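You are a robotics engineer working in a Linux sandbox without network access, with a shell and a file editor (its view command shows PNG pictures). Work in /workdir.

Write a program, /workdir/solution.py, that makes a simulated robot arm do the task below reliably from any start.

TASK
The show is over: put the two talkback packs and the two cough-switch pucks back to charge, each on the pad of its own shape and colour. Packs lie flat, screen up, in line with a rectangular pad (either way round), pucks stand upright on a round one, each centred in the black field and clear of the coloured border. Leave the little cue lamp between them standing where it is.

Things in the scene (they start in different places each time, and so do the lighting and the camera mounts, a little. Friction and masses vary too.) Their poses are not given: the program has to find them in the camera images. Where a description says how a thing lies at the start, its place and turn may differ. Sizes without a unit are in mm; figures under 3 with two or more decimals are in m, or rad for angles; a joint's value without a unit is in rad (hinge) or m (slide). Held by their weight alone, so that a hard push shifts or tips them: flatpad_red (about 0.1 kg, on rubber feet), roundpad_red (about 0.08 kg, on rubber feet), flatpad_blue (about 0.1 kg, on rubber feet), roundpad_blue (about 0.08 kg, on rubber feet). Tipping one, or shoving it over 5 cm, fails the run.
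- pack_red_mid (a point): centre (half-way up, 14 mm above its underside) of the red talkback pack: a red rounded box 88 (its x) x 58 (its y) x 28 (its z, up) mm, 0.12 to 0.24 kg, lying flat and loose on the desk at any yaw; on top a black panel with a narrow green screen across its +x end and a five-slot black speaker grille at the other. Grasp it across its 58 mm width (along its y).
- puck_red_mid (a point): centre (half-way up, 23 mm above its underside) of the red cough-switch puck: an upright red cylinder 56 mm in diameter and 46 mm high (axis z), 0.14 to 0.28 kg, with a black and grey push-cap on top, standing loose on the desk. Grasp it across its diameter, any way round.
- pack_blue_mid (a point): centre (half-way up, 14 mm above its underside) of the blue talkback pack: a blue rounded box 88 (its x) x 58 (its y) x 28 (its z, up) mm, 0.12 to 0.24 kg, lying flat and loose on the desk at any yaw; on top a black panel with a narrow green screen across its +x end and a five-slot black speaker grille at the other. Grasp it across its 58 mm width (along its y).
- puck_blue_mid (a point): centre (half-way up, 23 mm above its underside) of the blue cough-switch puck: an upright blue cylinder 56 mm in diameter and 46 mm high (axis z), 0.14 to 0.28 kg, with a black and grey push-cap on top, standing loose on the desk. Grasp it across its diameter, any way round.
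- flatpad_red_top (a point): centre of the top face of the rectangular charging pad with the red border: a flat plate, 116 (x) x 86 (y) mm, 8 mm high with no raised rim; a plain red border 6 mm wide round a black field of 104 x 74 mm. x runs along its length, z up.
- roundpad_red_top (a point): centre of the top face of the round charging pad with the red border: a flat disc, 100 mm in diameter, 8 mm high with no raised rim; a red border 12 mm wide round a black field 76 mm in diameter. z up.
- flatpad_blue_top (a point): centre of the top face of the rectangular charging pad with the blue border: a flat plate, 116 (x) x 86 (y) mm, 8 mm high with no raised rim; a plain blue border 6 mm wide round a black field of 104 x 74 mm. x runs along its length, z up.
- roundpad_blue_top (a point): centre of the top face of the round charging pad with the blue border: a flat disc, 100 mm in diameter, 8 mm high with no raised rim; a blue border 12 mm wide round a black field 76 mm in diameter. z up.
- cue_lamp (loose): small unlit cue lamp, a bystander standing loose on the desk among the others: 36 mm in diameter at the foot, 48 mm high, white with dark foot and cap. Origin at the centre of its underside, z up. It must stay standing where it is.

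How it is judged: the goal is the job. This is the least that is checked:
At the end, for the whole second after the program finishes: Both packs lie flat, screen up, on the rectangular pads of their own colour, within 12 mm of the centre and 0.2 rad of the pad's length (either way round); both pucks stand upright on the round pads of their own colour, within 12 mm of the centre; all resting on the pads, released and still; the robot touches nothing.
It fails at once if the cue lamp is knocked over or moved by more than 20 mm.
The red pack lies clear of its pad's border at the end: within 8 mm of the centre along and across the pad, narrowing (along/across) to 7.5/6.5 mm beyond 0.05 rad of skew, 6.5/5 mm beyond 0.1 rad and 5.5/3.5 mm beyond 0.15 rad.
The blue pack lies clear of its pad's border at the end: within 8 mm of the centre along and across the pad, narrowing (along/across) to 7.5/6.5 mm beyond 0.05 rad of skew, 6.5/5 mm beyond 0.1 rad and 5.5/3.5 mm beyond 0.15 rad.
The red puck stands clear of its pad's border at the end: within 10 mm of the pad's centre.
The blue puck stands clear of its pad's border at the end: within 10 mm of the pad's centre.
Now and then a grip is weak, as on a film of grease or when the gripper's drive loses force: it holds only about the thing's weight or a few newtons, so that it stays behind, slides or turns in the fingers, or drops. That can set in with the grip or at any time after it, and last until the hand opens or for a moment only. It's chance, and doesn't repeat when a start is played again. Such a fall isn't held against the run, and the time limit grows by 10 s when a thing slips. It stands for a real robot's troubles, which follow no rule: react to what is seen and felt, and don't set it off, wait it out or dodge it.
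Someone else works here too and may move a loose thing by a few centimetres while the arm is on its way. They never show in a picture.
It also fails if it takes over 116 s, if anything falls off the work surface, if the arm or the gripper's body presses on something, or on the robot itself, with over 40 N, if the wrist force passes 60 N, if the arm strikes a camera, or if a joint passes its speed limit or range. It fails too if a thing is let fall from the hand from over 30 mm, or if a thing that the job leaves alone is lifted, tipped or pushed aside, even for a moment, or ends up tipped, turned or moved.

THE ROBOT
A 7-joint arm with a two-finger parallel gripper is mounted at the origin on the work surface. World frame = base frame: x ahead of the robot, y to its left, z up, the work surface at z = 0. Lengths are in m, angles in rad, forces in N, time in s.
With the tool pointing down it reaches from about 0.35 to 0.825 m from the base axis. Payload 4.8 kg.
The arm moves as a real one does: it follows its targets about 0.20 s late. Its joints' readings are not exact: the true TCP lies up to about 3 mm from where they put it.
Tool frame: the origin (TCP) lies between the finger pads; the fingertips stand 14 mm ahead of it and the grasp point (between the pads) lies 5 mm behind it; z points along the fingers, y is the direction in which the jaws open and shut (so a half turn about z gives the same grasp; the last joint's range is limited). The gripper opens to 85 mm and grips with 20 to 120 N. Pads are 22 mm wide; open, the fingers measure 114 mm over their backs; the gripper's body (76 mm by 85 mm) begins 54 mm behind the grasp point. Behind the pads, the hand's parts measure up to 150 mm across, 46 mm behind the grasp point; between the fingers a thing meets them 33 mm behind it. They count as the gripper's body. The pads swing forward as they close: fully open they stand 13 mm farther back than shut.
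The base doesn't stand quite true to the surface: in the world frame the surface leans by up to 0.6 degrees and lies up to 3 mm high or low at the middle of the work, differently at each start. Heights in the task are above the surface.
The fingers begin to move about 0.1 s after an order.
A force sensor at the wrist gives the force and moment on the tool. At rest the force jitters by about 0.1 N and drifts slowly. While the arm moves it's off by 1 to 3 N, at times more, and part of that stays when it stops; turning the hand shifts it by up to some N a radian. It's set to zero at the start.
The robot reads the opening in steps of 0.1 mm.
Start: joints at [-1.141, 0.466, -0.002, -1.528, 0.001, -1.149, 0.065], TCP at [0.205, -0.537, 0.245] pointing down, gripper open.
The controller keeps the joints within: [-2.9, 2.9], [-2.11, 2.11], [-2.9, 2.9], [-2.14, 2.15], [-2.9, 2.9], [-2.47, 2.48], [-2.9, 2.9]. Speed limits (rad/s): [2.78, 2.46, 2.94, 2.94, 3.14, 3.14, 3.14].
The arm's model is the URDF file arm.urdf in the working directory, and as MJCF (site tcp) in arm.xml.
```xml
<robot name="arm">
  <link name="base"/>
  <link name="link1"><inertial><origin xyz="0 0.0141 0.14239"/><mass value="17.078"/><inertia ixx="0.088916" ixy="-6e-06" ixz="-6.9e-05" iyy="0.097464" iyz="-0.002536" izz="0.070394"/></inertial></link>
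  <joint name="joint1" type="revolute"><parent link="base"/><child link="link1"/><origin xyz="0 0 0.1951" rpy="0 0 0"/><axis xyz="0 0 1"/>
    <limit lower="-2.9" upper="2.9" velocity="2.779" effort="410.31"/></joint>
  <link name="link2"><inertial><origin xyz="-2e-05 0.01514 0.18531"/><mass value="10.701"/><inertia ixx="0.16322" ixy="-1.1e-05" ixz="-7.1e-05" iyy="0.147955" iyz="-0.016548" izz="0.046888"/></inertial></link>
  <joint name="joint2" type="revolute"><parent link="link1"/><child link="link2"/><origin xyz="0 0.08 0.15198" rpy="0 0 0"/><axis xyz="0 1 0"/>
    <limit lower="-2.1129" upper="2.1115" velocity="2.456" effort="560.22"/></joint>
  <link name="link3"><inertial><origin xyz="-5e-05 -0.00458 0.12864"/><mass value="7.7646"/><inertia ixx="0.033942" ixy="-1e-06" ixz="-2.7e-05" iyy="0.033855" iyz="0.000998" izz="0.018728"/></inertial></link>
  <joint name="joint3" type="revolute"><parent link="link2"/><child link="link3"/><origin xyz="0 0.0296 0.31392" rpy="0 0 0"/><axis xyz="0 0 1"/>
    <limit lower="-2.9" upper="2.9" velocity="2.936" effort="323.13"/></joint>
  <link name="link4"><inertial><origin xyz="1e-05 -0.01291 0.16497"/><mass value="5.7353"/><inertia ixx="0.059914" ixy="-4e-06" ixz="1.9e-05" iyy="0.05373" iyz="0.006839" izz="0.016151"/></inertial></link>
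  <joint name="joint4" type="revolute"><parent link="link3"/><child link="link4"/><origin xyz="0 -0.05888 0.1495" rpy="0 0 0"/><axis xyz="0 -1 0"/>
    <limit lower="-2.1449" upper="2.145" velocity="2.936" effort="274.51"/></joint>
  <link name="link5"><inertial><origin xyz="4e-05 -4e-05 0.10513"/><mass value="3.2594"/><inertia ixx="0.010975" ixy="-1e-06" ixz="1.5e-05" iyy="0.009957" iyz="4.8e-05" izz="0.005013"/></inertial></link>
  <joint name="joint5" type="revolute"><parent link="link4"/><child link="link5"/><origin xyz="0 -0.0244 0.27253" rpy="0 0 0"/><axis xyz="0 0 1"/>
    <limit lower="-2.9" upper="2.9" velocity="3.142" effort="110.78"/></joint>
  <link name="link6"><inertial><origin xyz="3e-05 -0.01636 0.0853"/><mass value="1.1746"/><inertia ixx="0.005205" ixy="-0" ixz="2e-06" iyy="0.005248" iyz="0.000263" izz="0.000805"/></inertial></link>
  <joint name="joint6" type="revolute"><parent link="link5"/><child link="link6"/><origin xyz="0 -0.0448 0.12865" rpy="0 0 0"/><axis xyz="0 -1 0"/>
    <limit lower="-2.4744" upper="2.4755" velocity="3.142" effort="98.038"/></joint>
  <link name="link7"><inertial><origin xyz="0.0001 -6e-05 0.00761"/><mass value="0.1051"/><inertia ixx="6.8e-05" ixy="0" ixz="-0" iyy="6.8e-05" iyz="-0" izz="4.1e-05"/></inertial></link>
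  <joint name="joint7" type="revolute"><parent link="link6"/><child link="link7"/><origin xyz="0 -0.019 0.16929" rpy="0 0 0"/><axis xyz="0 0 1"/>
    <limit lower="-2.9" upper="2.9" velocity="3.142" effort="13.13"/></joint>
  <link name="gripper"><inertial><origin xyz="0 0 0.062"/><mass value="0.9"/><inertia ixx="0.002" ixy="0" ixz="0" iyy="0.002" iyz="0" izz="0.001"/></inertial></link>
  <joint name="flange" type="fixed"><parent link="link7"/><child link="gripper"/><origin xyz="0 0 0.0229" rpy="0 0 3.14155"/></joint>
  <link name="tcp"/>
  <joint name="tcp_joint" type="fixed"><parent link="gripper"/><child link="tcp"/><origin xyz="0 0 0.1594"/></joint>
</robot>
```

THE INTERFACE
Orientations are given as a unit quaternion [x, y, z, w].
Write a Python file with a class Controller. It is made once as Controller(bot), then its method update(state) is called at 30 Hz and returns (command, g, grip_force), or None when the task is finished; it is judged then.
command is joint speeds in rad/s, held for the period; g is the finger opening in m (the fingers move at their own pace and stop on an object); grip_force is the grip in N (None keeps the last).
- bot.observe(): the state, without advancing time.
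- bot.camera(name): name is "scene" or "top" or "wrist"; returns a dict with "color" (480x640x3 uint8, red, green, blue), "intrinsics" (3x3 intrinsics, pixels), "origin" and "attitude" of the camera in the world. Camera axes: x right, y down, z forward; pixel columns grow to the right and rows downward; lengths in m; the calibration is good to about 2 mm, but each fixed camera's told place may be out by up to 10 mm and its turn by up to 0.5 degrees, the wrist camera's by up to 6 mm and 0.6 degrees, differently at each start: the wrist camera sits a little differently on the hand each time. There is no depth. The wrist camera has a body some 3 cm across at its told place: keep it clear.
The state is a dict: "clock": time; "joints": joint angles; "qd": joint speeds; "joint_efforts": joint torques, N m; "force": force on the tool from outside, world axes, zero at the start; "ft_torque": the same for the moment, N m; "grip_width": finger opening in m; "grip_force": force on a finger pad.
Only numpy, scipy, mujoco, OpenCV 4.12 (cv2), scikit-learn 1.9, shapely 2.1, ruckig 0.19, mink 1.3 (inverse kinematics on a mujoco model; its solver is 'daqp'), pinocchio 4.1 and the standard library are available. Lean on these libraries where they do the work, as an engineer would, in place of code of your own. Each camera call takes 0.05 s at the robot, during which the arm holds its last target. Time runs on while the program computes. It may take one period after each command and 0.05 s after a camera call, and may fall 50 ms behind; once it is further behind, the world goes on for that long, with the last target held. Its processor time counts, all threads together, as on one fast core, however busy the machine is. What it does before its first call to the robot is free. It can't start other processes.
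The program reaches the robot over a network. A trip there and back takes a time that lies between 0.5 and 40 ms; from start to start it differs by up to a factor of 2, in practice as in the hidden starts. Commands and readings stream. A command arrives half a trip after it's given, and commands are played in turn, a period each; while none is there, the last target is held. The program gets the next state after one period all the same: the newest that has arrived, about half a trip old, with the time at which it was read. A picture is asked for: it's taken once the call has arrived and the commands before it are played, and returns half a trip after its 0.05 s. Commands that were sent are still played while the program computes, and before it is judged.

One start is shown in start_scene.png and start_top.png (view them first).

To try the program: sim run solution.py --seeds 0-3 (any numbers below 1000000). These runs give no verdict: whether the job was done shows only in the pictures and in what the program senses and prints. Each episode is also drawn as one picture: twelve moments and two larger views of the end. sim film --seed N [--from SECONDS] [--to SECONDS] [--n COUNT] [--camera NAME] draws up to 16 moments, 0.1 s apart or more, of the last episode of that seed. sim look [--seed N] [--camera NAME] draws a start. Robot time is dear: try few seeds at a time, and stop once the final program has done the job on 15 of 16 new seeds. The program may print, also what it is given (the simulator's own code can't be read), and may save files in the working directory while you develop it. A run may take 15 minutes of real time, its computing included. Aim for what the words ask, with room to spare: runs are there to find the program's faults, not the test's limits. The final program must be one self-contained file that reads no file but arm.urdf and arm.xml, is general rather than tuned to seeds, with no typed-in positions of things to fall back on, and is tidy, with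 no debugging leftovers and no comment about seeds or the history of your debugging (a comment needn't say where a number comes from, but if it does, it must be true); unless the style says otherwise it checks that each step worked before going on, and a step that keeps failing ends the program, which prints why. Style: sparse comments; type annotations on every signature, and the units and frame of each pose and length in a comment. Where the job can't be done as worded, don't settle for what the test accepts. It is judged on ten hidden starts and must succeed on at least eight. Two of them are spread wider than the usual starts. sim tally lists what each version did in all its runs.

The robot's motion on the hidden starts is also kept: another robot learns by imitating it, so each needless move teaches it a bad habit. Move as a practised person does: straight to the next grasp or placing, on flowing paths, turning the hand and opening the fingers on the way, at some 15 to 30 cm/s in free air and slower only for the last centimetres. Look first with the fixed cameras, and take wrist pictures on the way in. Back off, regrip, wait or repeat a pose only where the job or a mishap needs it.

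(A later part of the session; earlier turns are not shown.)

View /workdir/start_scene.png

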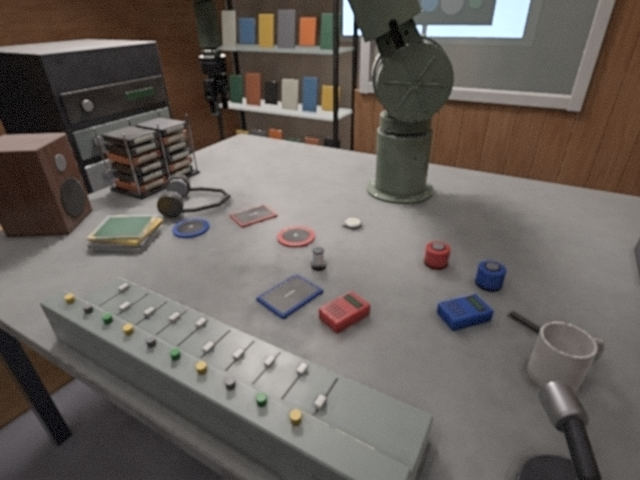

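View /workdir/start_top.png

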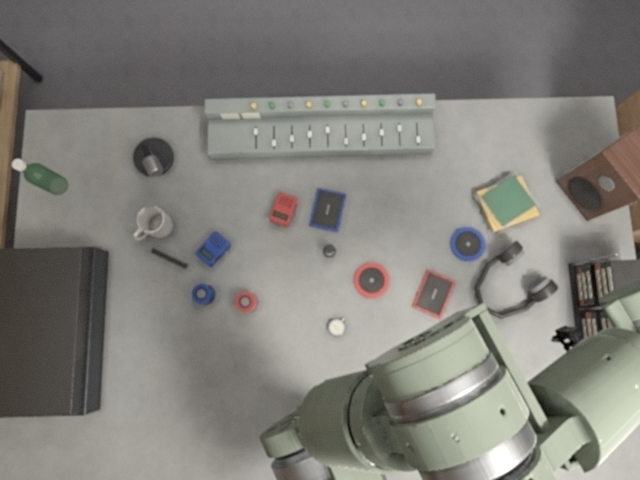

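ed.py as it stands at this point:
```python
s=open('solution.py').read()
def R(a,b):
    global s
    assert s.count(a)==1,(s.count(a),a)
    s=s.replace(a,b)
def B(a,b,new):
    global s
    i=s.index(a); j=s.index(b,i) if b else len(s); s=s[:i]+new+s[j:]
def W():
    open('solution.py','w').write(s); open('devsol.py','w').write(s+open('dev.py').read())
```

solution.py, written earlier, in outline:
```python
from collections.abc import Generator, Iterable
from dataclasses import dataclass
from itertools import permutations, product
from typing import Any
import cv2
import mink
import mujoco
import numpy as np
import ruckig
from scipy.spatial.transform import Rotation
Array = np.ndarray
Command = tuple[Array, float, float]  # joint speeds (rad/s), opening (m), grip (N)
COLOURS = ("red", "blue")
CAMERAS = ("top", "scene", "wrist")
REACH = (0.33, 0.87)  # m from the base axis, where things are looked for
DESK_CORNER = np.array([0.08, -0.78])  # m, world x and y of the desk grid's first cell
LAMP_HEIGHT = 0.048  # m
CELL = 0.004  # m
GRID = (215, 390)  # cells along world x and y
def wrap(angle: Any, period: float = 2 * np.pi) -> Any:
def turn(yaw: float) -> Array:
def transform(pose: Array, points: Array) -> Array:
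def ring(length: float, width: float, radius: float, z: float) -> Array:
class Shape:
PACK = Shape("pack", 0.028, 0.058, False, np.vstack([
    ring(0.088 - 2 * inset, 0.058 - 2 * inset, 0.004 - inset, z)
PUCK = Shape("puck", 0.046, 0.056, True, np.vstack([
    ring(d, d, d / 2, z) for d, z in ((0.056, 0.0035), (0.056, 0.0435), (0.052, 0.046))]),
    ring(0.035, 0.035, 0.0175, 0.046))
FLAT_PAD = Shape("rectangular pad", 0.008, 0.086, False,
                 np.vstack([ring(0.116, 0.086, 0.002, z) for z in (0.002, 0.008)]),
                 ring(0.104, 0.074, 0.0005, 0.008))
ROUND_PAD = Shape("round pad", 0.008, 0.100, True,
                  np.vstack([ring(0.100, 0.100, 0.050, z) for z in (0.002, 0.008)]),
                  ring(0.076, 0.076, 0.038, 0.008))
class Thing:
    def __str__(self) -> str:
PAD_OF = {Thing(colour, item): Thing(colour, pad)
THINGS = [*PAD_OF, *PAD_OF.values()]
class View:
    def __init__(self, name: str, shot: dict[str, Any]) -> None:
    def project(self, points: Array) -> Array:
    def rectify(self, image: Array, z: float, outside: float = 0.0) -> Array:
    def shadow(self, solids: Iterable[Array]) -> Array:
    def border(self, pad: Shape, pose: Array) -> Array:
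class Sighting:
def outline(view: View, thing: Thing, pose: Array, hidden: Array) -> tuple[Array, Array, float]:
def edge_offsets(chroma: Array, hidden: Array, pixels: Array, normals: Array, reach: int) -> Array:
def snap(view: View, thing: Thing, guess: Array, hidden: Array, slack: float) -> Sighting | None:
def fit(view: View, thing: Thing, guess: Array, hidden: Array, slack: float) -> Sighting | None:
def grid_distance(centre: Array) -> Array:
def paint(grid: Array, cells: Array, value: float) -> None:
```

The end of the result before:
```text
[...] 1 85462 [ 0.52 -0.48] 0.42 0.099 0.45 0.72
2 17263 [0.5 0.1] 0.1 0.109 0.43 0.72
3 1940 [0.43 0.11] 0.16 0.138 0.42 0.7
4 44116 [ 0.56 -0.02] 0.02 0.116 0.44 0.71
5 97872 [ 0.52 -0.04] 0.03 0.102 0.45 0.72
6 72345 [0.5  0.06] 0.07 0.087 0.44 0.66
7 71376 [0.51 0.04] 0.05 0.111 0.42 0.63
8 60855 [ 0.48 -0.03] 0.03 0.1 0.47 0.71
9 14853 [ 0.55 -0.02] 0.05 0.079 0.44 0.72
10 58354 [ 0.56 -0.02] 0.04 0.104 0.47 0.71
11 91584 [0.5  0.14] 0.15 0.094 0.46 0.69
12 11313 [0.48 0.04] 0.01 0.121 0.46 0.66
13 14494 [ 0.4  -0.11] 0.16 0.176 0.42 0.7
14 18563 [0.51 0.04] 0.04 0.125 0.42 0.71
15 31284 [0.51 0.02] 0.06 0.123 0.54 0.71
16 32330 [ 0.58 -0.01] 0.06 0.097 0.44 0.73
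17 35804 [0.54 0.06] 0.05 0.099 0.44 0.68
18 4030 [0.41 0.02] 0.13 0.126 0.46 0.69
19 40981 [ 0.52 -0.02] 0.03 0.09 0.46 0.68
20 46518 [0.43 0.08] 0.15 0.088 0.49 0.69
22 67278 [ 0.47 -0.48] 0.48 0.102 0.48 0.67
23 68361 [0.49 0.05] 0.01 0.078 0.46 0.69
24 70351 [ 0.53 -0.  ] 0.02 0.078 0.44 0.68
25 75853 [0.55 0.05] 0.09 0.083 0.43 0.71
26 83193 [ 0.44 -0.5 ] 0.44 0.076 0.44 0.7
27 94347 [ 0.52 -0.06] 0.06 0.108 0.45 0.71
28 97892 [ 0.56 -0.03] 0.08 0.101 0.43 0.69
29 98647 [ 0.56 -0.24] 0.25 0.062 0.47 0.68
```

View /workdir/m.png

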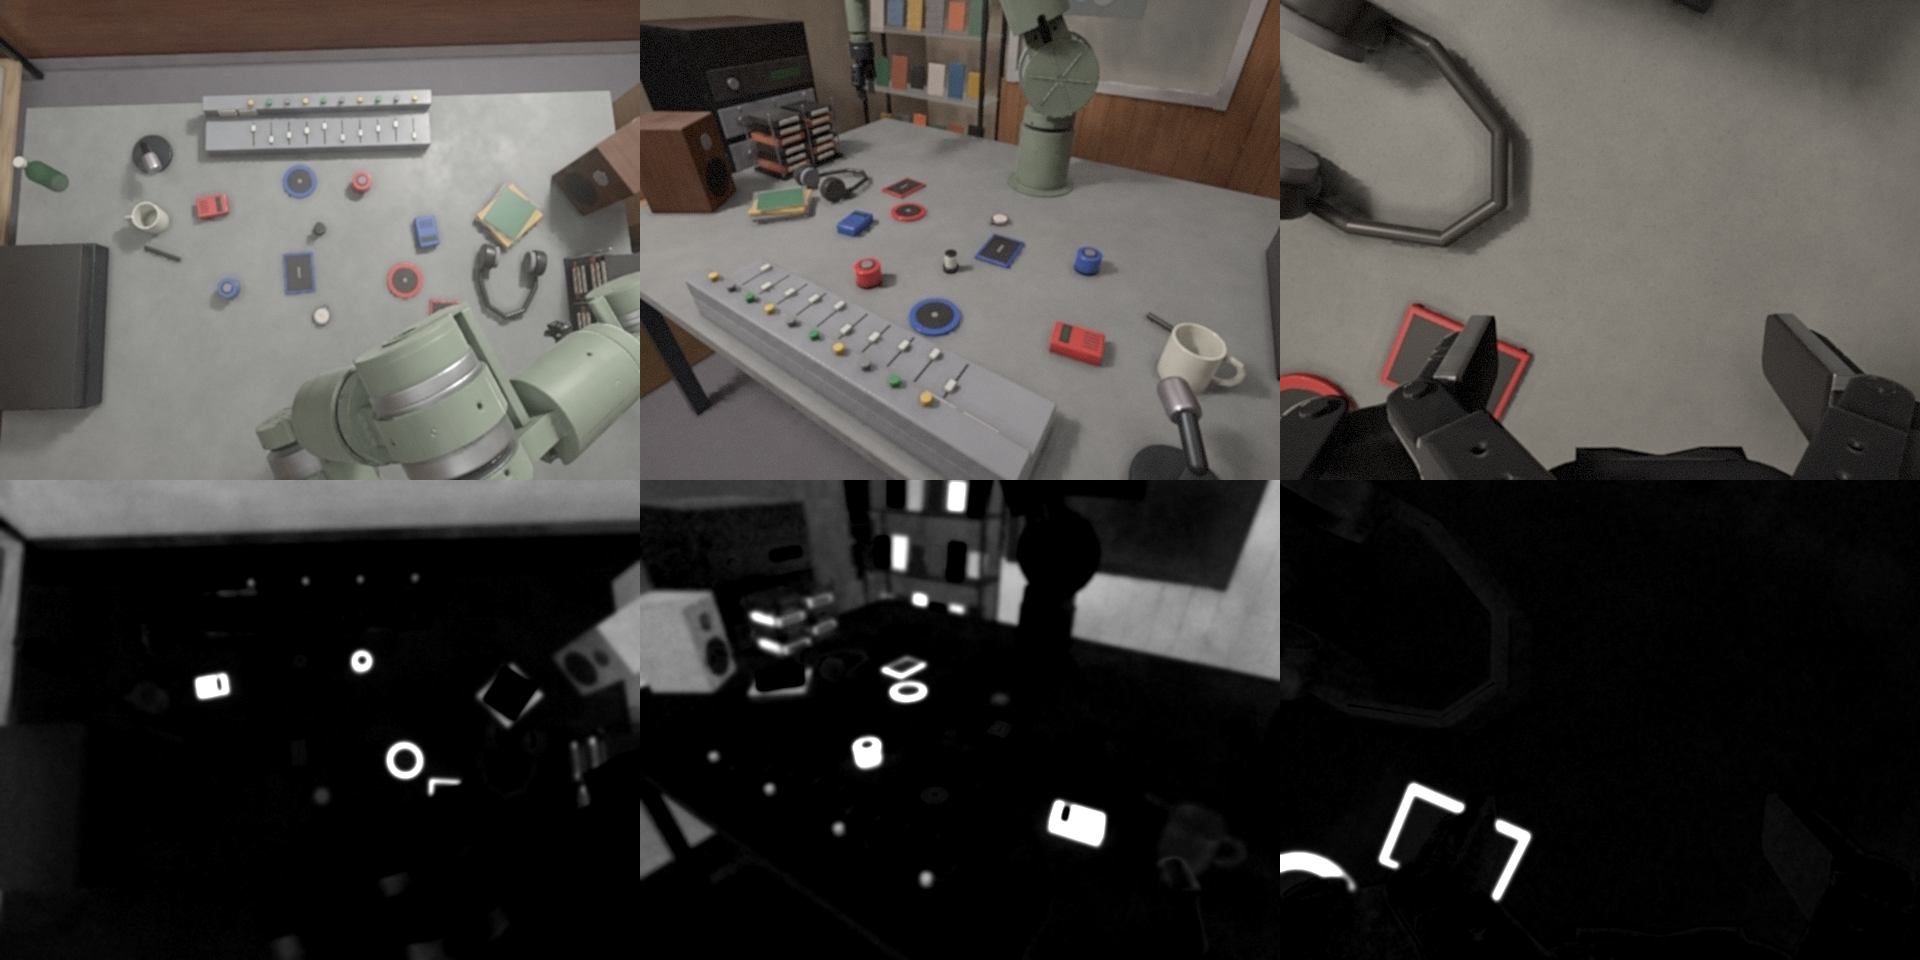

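```bash
cd /workdir; python - <<'E'
from ed import *
R("    coloured = np.clip((view.chroma[thing.colour] - 8) / 20, 0, 1)\n","""    chroma = view.chroma[thing.colour]
    coloured = np.clip(1.6 * chroma / np.maximum(cv2.dilate(chroma, np.ones((5, 5))), 20) - 0.5, 0, 1)
""")
B("        for vertices, size, value in","        for _ in range(5",'''        for vertices, size, value in ((shape.body, 1.3, -1), (shape.body, 1, 1), (shape.field, 0.9, -1)):
            paint(template, size * (vertices @ turn(yaw).T)[:, :2] / CELL + half, value)
        template /= np.where(template > 0, (template > 0).sum(), (template < 0).sum())
        match = cv2.matchTemplate(plan, template, cv2.TM_CCORR) * area
''')
R("(here > 5) & (inside > 12)\n               & (outside < 0.4 * inside)","(here > 4) & (inside > 10)\n               & (outside < 0.45 * inside)")
R("0.5 * np.minimum(foot, 0.4)) * among","0.5 * np.minimum(foot, 0.4)\n                 - 2 * np.maximum(grid_distance(middle) - 0.15, 0)) * among")
B("        among = np.zeros(GRID","        angles =",'''        middle = np.mean([self.world.pose(thing) for thing in THINGS], axis=0)
        among = np.all([grid_distance(self.world.pose(thing)) > thing.shape.width / 2 + 0.03
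                        for thing in THINGS], axis=0)
''')
R("coloured = (np.maximum(r, g) - b > 0.25 * grey) | (g - r > 0.25 * grey)","coloured = np.maximum(r - b, g - r) > np.maximum(0.25 * grey, 22)")
R("LEVELS = (0.022,","LEVELS = (0.014,")
R("PACK: 0.0165","PACK: 0.018")
W()
E
cat > t5.py <<'E'
from solution import *
import pickle
for i in range(30):
    d=pickle.load(open(f'data/s{i}.pkl','rb'))
    class Bot:
        def camera(s,n): return d[n]
    c=Controller(Bot()); c.state=d['st']; c.survey(); line=''
    for v in c.clutter.views:
      for t in THINGS:
        area=c.workspace.copy()
        for o in THINGS:
            if o!=t and v.name=='scene': area&=grid_distance(c.world.pose(o))>.05
        s=search(v,t,v.shadow([]),area)
        line+='---- ' if not s else '%.2f%s'%(s.support,'!' if np.hypot(*(s.pose-c.world.pose(t))[:2])>.008 or (not t.shape.is_round and abs(wrap(s.pose[3]-c.world.pose(t)[3],np.pi))>.15) else ' ')
      line+='| '
    print(i,line)
E
OMP_NUM_THREADS=1 python t5.py; OMP_NUM_THREADS=1 python t4.py 'data/s[0-9]*.pkl' >/dev/null; python -c "
import cv2,numpy as np;i=cv2.imread('m.png');cv2.imwrite('m.png',np.vstack([i[:760],i[1520:]]))"
```

View /workdir/m.png

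```text
0 0.96 1.00 ---- 1.00 0.91 1.00 0.92 1.00 | 0.97 1.00 0.97 1.00 0.67!0.85 0.80 0.83 | 
1 1.00 1.00 0.99 1.00 0.93 1.00 0.92 1.00 | 0.86 1.00 0.83 0.94 0.81 0.76 0.78 0.78 | 
2 0.57 1.00 0.71 1.00 0.93 1.00 0.93 1.00 | 0.56!1.00 ---- 1.00 0.69 0.82 0.67 0.72 | 
3 0.99 1.00 0.99 1.00 0.92 1.00 0.92 1.00 | 0.97 1.00 0.79 1.00 0.72 0.96 0.71 0.78 | 
4 0.58!1.00 0.90 1.00 0.92 1.00 0.92 1.00 | 0.82 1.00 0.92 0.89 0.94 1.00 0.65 0.74 | 
5 0.58!1.00 1.00 1.00 0.90 1.00 0.93 1.00 | ---- 0.99 0.89 0.88 0.70 0.75 0.72 0.76 | 
6 0.99 1.00 0.57 0.92 0.91 1.00 0.92 1.00 | 0.88 1.00 ---- 1.00 0.83 0.87 0.56 1.00 | 
7 0.97 1.00 0.96 1.00 0.92 1.00 0.92 ---- | 1.00 1.00 1.00 1.00 0.78 0.81 0.78 0.76 | 
8 0.57!1.00 0.99 1.00 0.62 1.00 0.92 1.00 | 0.96 1.00 0.93 1.00 0.65 0.90 ---- 0.74 | 
9 0.97 1.00 0.99 1.00 0.91 0.74 0.92 1.00 | 0.90 1.00 0.64 0.76 0.78 0.69 0.65 0.75 | 
10 0.57 1.00 0.97 1.00 0.92 1.00 0.94 1.00 | ---- 1.00 0.97 0.88 0.78 0.76 0.83 0.74 | 
11 0.99 1.00 0.99 1.00 0.89 1.00 0.92 0.56 | 0.99 1.00 0.86 1.00 0.82 0.78 0.84 0.74 | 
12 0.97 1.00 0.99 1.00 0.92 1.00 0.67 1.00 | 0.88 1.00 0.92 1.00 0.71 0.74 0.63 0.74 | 
13 0.99 1.00 0.56!1.00 0.93 1.00 0.83 1.00 | 0.97 0.96 ---- 1.00 0.69 0.80 0.60 0.78 | 
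14 1.00 0.96 0.97 1.00 0.91 1.00 0.91 1.00 | 1.00 1.00 0.88 1.00 0.74 0.78 0.83 0.87 | 
15 0.99 1.00 0.94 1.00 0.93 1.00 0.92 1.00 | 0.96 0.96 0.85 1.00 0.72 0.85 0.91 0.83 | 
16 1.00 1.00 1.00 0.99 0.92 1.00 0.93 1.00 | 0.99 1.00 0.90 0.99 0.82 0.99 0.81 0.73 | 
17 0.99 1.00 0.97 1.00 0.93 1.00 0.92 1.00 | 1.00 1.00 0.97 0.96 0.70 0.88 0.82 0.81 | 
18 0.97 1.00 0.58!1.00 0.92 1.00 0.93 1.00 | 0.85 1.00 0.78 0.96 0.71 0.83 0.70 0.77 | 
19 1.00 1.00 0.93 1.00 0.92 1.00 0.93 1.00 | 0.94 0.96 0.88 0.78 0.93 0.85 0.62 0.76 | 
20 1.00 1.00 0.99 1.00 0.91 1.00 0.92 1.00 | 0.88 1.00 0.90 0.94 0.78 0.78 0.82 0.74 | 
21 0.57 1.00 0.97 1.00 ---- 1.00 0.93 1.00 | ---- 1.00 0.92 1.00 0.68 0.77 0.73 0.74 | 
22 1.00 1.00 0.97 1.00 0.92 1.00 0.94 1.00 | 1.00 1.00 1.00 0.99 0.82 1.00 0.82 0.96 | 
23 1.00 1.00 0.56 1.00 0.91 1.00 0.93 1.00 | 0.99 1.00 0.56!0.96 0.76 0.79 0.76 0.61 | 
24 0.99 1.00 0.58!1.00 0.92 1.00 0.92 1.00 | 1.00 1.00 0.96 0.90 0.83 0.82 0.82 0.78 | 
25 1.00 1.00 0.96 1.00 0.92 1.00 0.93 1.00 | 0.99 1.00 0.56!0.90 0.83 0.92 0.78 0.78 | 
26 1.00 1.00 1.00 0.94 0.93 1.00 0.92 1.00 | 0.90 0.88 0.94 1.00 0.81 0.80 0.72 0.75 | 
27 0.60!1.00 0.68 1.00 0.90 1.00 0.92 1.00 | 0.94 1.00 1.00 0.99 0.81 0.83 0.83 0.84 | 
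28 1.00 0.93 0.99 1.00 0.94 1.00 0.91 1.00 | 1.00 1.00 0.86 0.90 0.80 0.99 0.61 0.87 | 
29 1.00 1.00 1.00 1.00 0.92 1.00 0.92 1.00 | 0.88 1.00 0.90 1.00 0.80 1.00 0.71 0.77 |
```

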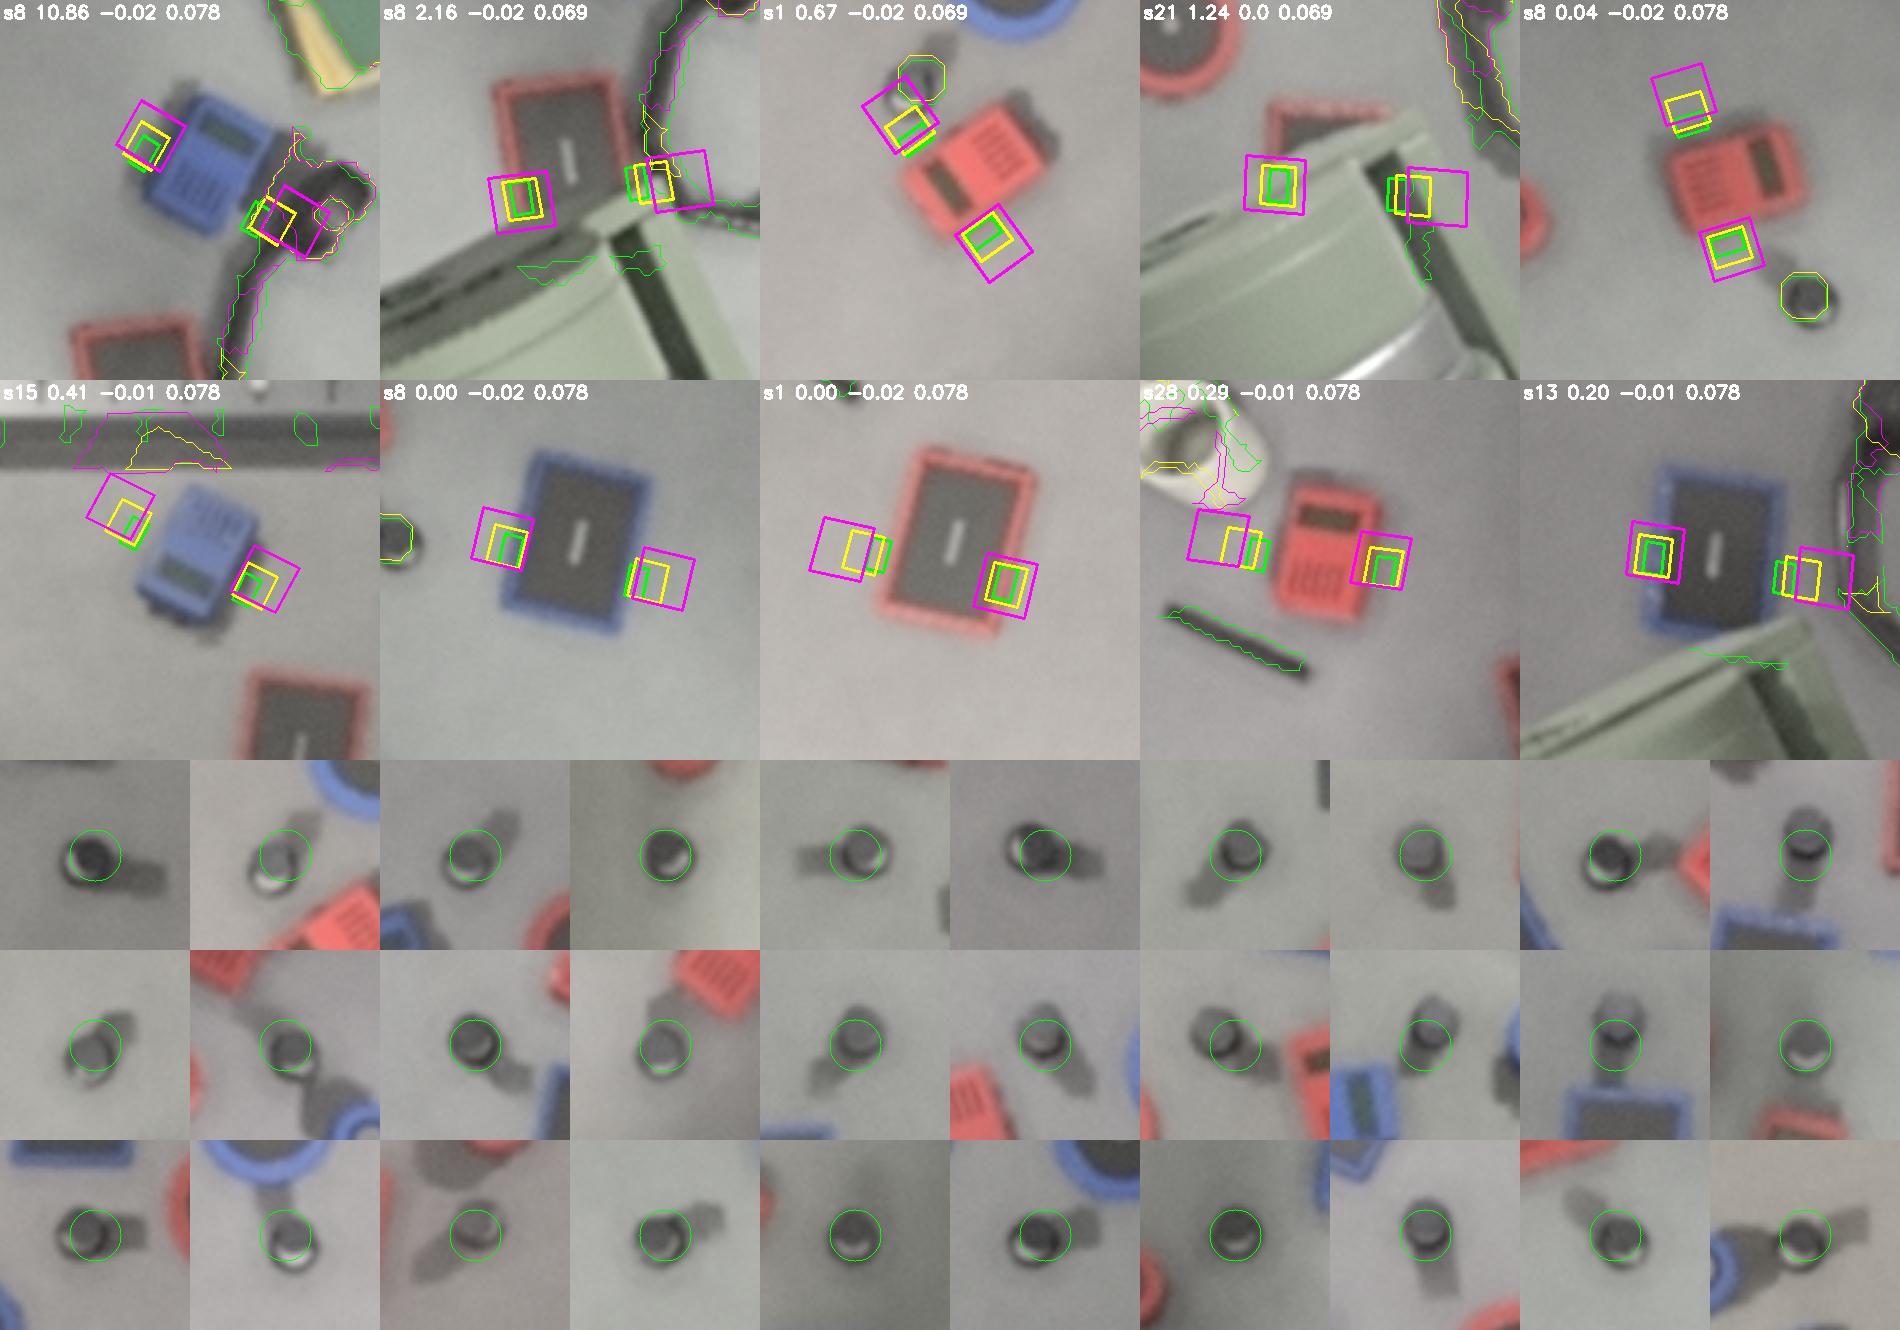

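```bash
cd /workdir; python - <<'E'
from ed import *
R("        for vertices, size, value in ((shape.body, 1.3, -1), (shape.body, 1, 1), (shape.field, 0.9, -1)):","        for vertices, size, value in layers:")
R("    guesses = []\n","""    layers = [(shape.body, 1.3, -1), (shape.body, 1.0, 1)]
    if shape is not PACK:  # its panel may be at either end
        layers.append((shape.field, 0.9, -1))
    guesses = []
""")
B("        costs = np.array([self.clutter","    def plan(",'''        wide, narrow = (self.clutter.crowding(hands, opening) for opening in (WIDE, NARROW))
        return yaws, np.where(wide < 0.4, WIDE, NARROW), (wide + narrow) / 2 + 0.02 * twists ** 2

''')
R("OPENINGS = (0.078, 0.069)  # m: in the clear, and in a tight spot","WIDE, NARROW = 0.078, 0.069  # m, opening in the clear and in a tight spot")
W()
E
OMP_NUM_THREADS=1 python t5.py | grep -e '!' -e '----'; sim run devsol.py --seeds 7-11 | grep -v released;  sim run devsol.py --seeds 2,4 | grep -v released
```

```text
0 0.96 1.00 0.99 1.00 0.91 1.00 0.92 1.00 | 0.97 1.00 0.97 1.00 0.67!0.86 0.80 0.83 | 
7 0.97 1.00 0.97 1.00 0.92 1.00 0.92 ---- | 1.00 1.00 1.00 1.00 0.78 0.81 0.78 0.74 | 
8 1.00 1.00 0.99 1.00 0.62 1.00 0.92 1.00 | 0.96 1.00 0.93 1.00 0.63 0.90 ---- 0.74 | 
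9 0.99 1.00 0.99 1.00 0.91 0.74 0.92 1.00 | 0.71!1.00 0.61 0.76 0.79 0.69 0.65 0.74 | 
21 0.97 1.00 0.97 1.00 ---- 1.00 0.93 1.00 | 0.94 1.00 0.92 1.00 0.68 0.77 0.72 0.74 | 
seed 7: ran (30.67 s, 0.09 s of it while the program computed)
  peaks (forces smoothed over 0.04 s; joint_speed as a share of its limit): {'wrist_N': 17.79, 'joint_speed': 0.26}
  printed:
    5.66 unseen red round pad held # 5
    7.00 let go red puck err [-1.9  0.   2.1] push -0.9 inhand [  0.6  -0.  -22.8   0. ]
    7.90    seated red puck 2.3
    13.46 let go blue pack err [ 2.6 -0.1  3.8] push -0.2 inhand [   0.1    0.3  -17.4 3142. ]
    14.36    seated blue pack 2.8
    19.86 let go red pack err [ 0.  -0.9  2.4] push -0.6 inhand [  -1.3    0.2  -17.7 3144.5]
    20.76    seated red pack 1.6
    28.02 let go blue puck err [-1.2  0.   3.3] push -0.4 inhand [ -0.1  -0.1 -22.5   0. ]
    29.26    seated blue puck 1.5
    All four are on their pads
    data/r71376.pkl
seed 8: stopped at 3.28 s: the arm or the gripper's body pressed on something with over 40 N (gripper body on headphones_c7) (3.28 s, 0.17 s of it while the program computed)
  peaks (forces smoothed over 0.04 s; joint_speed as a share of its limit): {'wrist_N': 59.78, 'joint_speed': 0.16}
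seed 9: ran (33.17 s, 0.07 s of it while the program computed)
  peaks (forces smoothed over 0.04 s; joint_speed as a share of its limit): {'wrist_N': 27.75, 'joint_speed': 0.32}; upsets: ['pack_red was moved 22 mm at 10.2 s']
  printed:
    8.24 let go blue pack err [ 1.1 -1.8  2.9] push -0.4 inhand [  -2.    -0.   -17.4 3137. ]
    9.18    seated blue pack 2.3
    15.18 let go blue puck err [2.6 1.8 3.2] push -0.2 inhand [ -2.9  -0.2 -22.5  -0. ]
    16.08    seated blue puck 4.0
    16.94 MOVED red pack [-21.6 -14.4  -2.3   0.2] # 13
    22.58 let go red pack err [1.4 0.3 2.9] push -0.5 inhand [  0.5  -0.  -17.4   3.2]
    23.52    seated red pack 1.0
    29.10 unseen red round pad held # 20
    30.52 let go red puck err [-0.8  0.8  3.5] push -1.0 inhand [  0.1  -0.1 -22.3  -0. ]
    31.76    seated red puck 0.3
    All four are on their pads
    data/r14853.pkl
seed 10: ran (28.89 s, 0.06 s of it while the program computed)
  peaks (forces smoothed over 0.04 s; joint_speed as a share of its limit): {'wrist_N': 18.83, 'joint_speed': 0.43}
  printed:
    6.03 let go red puck err [-0.1 -0.3  2.8] push -0.3 inhand [  0.1   0.  -22.6  -0. ]
    6.93    seated red puck 0.3
    11.91 let go blue puck err [-1.2 -0.8  2.9] push -0.4 inhand [ -0.8  -0.1 -23.   -0. ]
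    12.81    seated blue puck 0.5
    19.11 let go blue pack err [1.5 0.2 2.5] push -0.6 inhand [  0.1   0.1 -16.7   6.2]
    20.04    seated blue pack 0.4
    26.21 let go red pack err [-0.6 -1.   3.3] push -0.8 inhand [   0.     0.1  -18.9 3143.3]
    27.48    seated red pack 1.9
    All four are on their pads
    data/r58354.pkl
seed 11: ran (32.49 s, 0.12 s of it while the program computed)
  peaks (forces smoothed over 0.04 s; joint_speed as a share of its limit): {'wrist_N': 25.01, 'joint_speed': 0.31}
  printed:
    7.78 let go blue pack err [-1.2 -1.1  3.8] push 0.0 inhand [   1.7    0.1  -17.2 6283.3]
    8.72    seated blue pack 2.4
    15.19 let go red pack err [1.4 1.8 3.1] push -0.4 inhand [   0.7    0.1  -17.7 3133.9]
    16.12    seated red pack 3.1
    17.61 MOVED red puck [-0.8  4.3 -3.8  0. ] # 14
    22.40 let go red puck err [0.8 0.  2.5] push -1.2 inhand [ -1.   -0.1 -21.5   0. ]
    23.30    seated red puck 2.6
    29.84 let go blue puck err [-0.7  0.5  2.9] push -0.2 inhand [ -1.1  -0.  -22.7  -0. ]
    31.07    seated blue puck 1.4
    All four are on their pads
    data/r91584.pkl
seed 7 drawn, picture: /workdir/pics/film_47_7.png
seed 8 drawn, picture: /workdir/pics/film_47_8.png
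seed 9 drawn, picture: /workdir/pics/film_47_9.png
seed 10 drawn, picture: /workdir/pics/film_47_10.png
seed 11 drawn, picture: /workdir/pics/film_47_11.png
5 run
seed 2: ran (28.56 s, 0.06 s of it while the program computed)
  peaks (forces smoothed over 0.04 s; joint_speed as a share of its limit): {'wrist_N': 17.09, 'joint_speed': 0.36}; upsets: ['pack_red was moved 19 mm at 1.5 s']
  printed:
    1.76 MOVED red pack [ 18.   -5.1  -7.2 -20.2] # 3
    6.37 let go red pack err [-0.9  0.9  2.4] push -0.7 inhand [   4.2    0.1  -17.5 3137.3]
    7.27    seated red pack 0.3
    13.14 let go blue puck err [1.4 1.2 3.9] push -0.5 inhand [  0.2  -0.1 -22.6   0. ]
    14.04    seated blue puck 0.9
    19.41 let go red puck err [2.  1.  3.6] push -1.1 inhand [ -0.6   0.1 -22.4  -0. ]
    20.31    seated red puck 1.0
    25.91 let go blue pack err [0.  0.6 3.7] push -1.2 inhand [   0.3    0.2  -17.5 3141.2]
    27.14    seated blue pack 0.6
    All four are on their pads
    data/r914.pkl
seed 4: ran (31.07 s, 0.05 s of it while the program computed)
  peaks (forces smoothed over 0.04 s; joint_speed as a share of its limit): {'wrist_N': 38.8, 'joint_speed': 0.42}
  printed:
    6.72 unseen blue round pad held # 5
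    8.36 let go blue puck err [-0.  0.  3.] push -0.2 inhand [   0.2   -0.1  -22.6 3141.6]
    9.26    seated blue puck 0.6
    15.43 let go red pack err [0.4 1.  3.4] push -0.2 inhand [   2.7   -0.1  -17.6 3139.1]
    16.32    seated red pack 0.8
    21.56 let go red puck err [-0.6  0.6  3.3] push -0.2 inhand [  0.8  -0.2 -22.3  -0. ]
    22.46    seated red puck 1.1
    28.46 let go blue pack err [-1.5  0.8  2.6] push -0.9 inhand [   0.4   -0.1  -17.  6279.1]
    29.66    seated blue pack 1.9
    All four are on their pads
    data/r72345.pkl
seed 2 drawn, picture: /workdir/pics/film_49_2.png
seed 4 drawn, picture: /workdir/pics/film_49_4.png
2 run
```

View /workdir/pics/film_47_8.png

```bash
cd /workdir; python - <<'E'
import pickle,numpy as np,glob,cv2
for f in glob.glob('data/r*.pkl'):
    L,P,T=pickle.load(open(f,'rb')); F=np.linalg.norm(L[:,9:12],axis=1); i=F.argmax(); print(f,L[i,[0,7,9,10,11,12,13,14]].round(3),'maxgap',np.diff(L[1:,0]).max().round(2),np.sort(np.diff(L[:,0]))[-8:].round(2))
d=pickle.load(open('data/s8.pkl','rb'))
cv2.imwrite('m.png',np.hstack([cv2.resize(d['top']['color'][200:320,420:580],None,fx=4,fy=4,interpolation=2),cv2.resize(d['scene']['color'][150:240,130:250],(640,480),interpolation=2),d['wrist']['color']])[...,::-1])
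E
```

View /workdir/m.png

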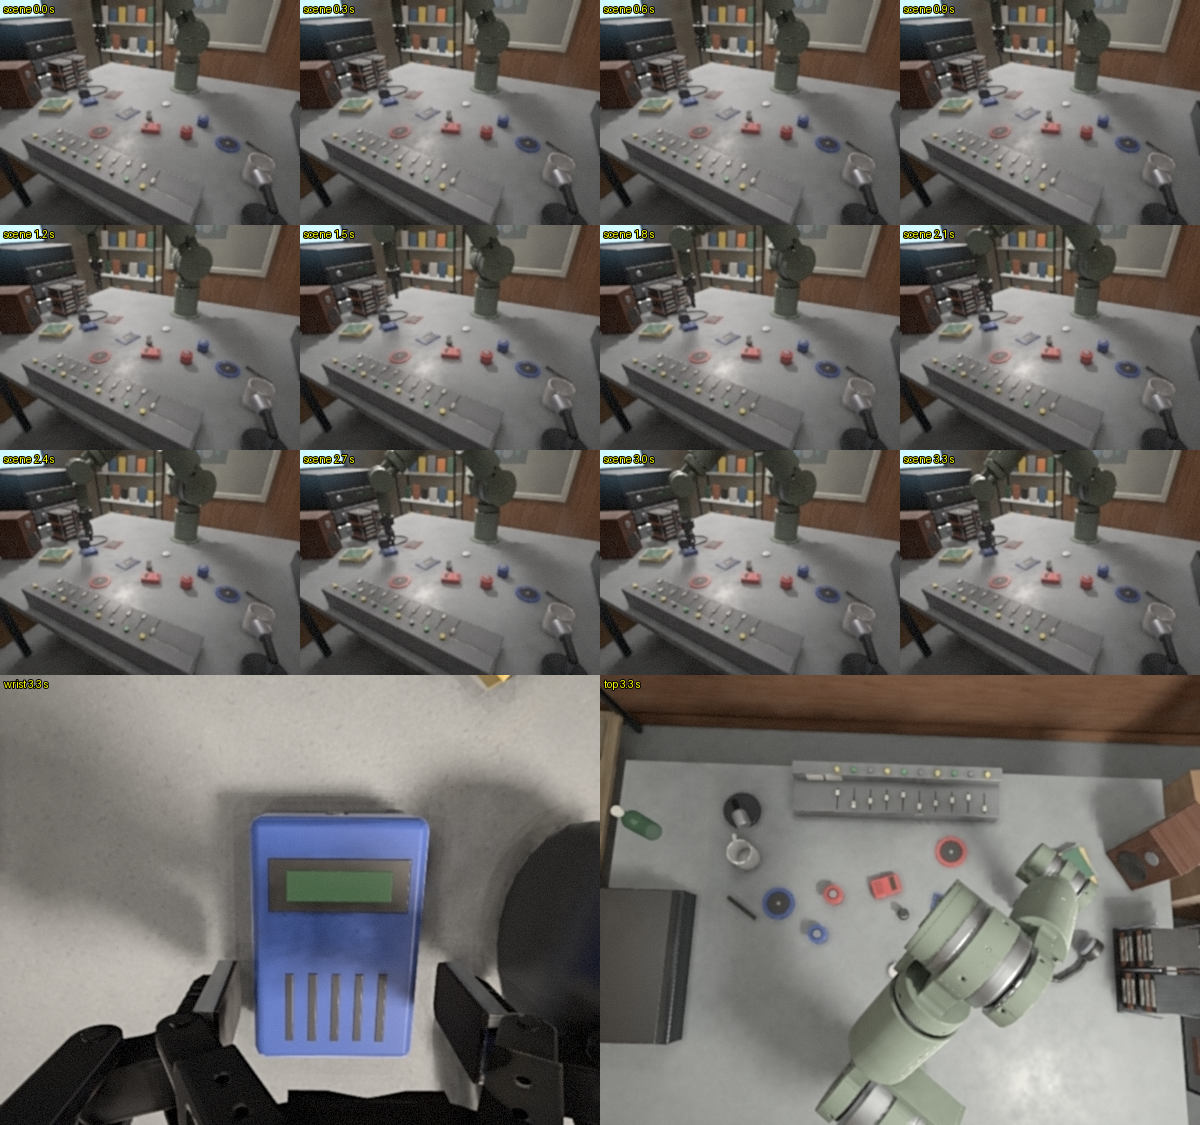

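```text
data/r85462.pkl [ 1.0642e+01  1.4000e-02 -2.8160e+00  3.9040e+00  3.1371e+01  4.5000e-02
  5.8000e-02  1.9053e+01] maxgap 0.14 [0.09 0.09 0.09 0.09 0.09 0.09 0.14 0.27]
data/r914.pkl [ 3.5420e+00  1.2000e-02 -7.5200e-01  5.8200e-01  2.3862e+01  4.2000e-02
  5.8000e-02  2.3890e+01] maxgap 0.1 [0.09 0.09 0.1  0.1  0.1  0.1  0.1  0.26]
data/r58354.pkl [ 1.6058e+01  1.6000e-02 -2.1950e+00 -2.3500e-01  2.5377e+01  4.2000e-02
  5.8000e-02  2.2313e+01] maxgap 0.1 [0.09 0.09 0.1  0.1  0.1  0.1  0.1  0.26]
data/r1940.pkl [ 4.4080e+00  1.6000e-02 -3.5570e+00  2.7350e+00  2.5558e+01  4.2000e-02
  5.8000e-02  2.5975e+01] maxgap 0.15 [0.1  0.1  0.1  0.1  0.1  0.1  0.15 0.25]
data/r71376.pkl [ 1.0725e+01  1.9000e-02 -7.5150e+00  7.8000e-01  2.5876e+01  4.5000e-02
  5.8000e-02  1.7433e+01] maxgap 0.09 [0.09 0.09 0.09 0.09 0.09 0.09 0.09 0.28]
data/r91584.pkl [ 1.2508e+01  1.2000e-02 -1.4210e+00  7.3100e-01  2.6770e+01  4.2000e-02
  5.8000e-02  2.3529e+01] maxgap 0.1 [0.09 0.1  0.1  0.1  0.1  0.1  0.1  0.32]
data/r17263.pkl [ 1.2458e+01  1.7000e-02 -1.1414e+01 -2.2080e+00  3.4300e+01  4.0000e-02
  5.8000e-02  2.7627e+01] maxgap 0.1 [0.09 0.1  0.1  0.1  0.1  0.1  0.1  0.2 ]
data/r44116.pkl [ 2.5050e+01  1.9000e-02 -4.5630e+00  5.6840e+00  2.8361e+01  4.2000e-02
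  5.8000e-02  2.4513e+01] maxgap 0.09 [0.09 0.09 0.09 0.09 0.09 0.09 0.09 0.24]
data/r14853.pkl [ 5.0250e+00  1.8000e-02 -2.9990e+00  3.8550e+00  2.7755e+01  4.0000e-02
  5.8000e-02  2.1321e+01] maxgap 0.1 [0.09 0.09 0.1  0.1  0.1  0.1  0.1  0.28]
data/r72345.pkl [ 2.5550e+01  1.5000e-02 -1.1750e+01  6.8750e+00  3.7841e+01  4.0000e-02
  5.8000e-02  2.3385e+01] maxgap 0.09 [0.09 0.09 0.09 0.09 0.09 0.09 0.09 0.24]
data/r97872.pkl [ 1.0083e+01  1.2000e-02 -1.3100e+00  3.6390e+00  2.7023e+01  4.5000e-02
  5.8000e-02  1.7988e+01] maxgap 0.14 [0.09 0.09 0.09 0.09 0.09 0.09 0.14 0.27]
```

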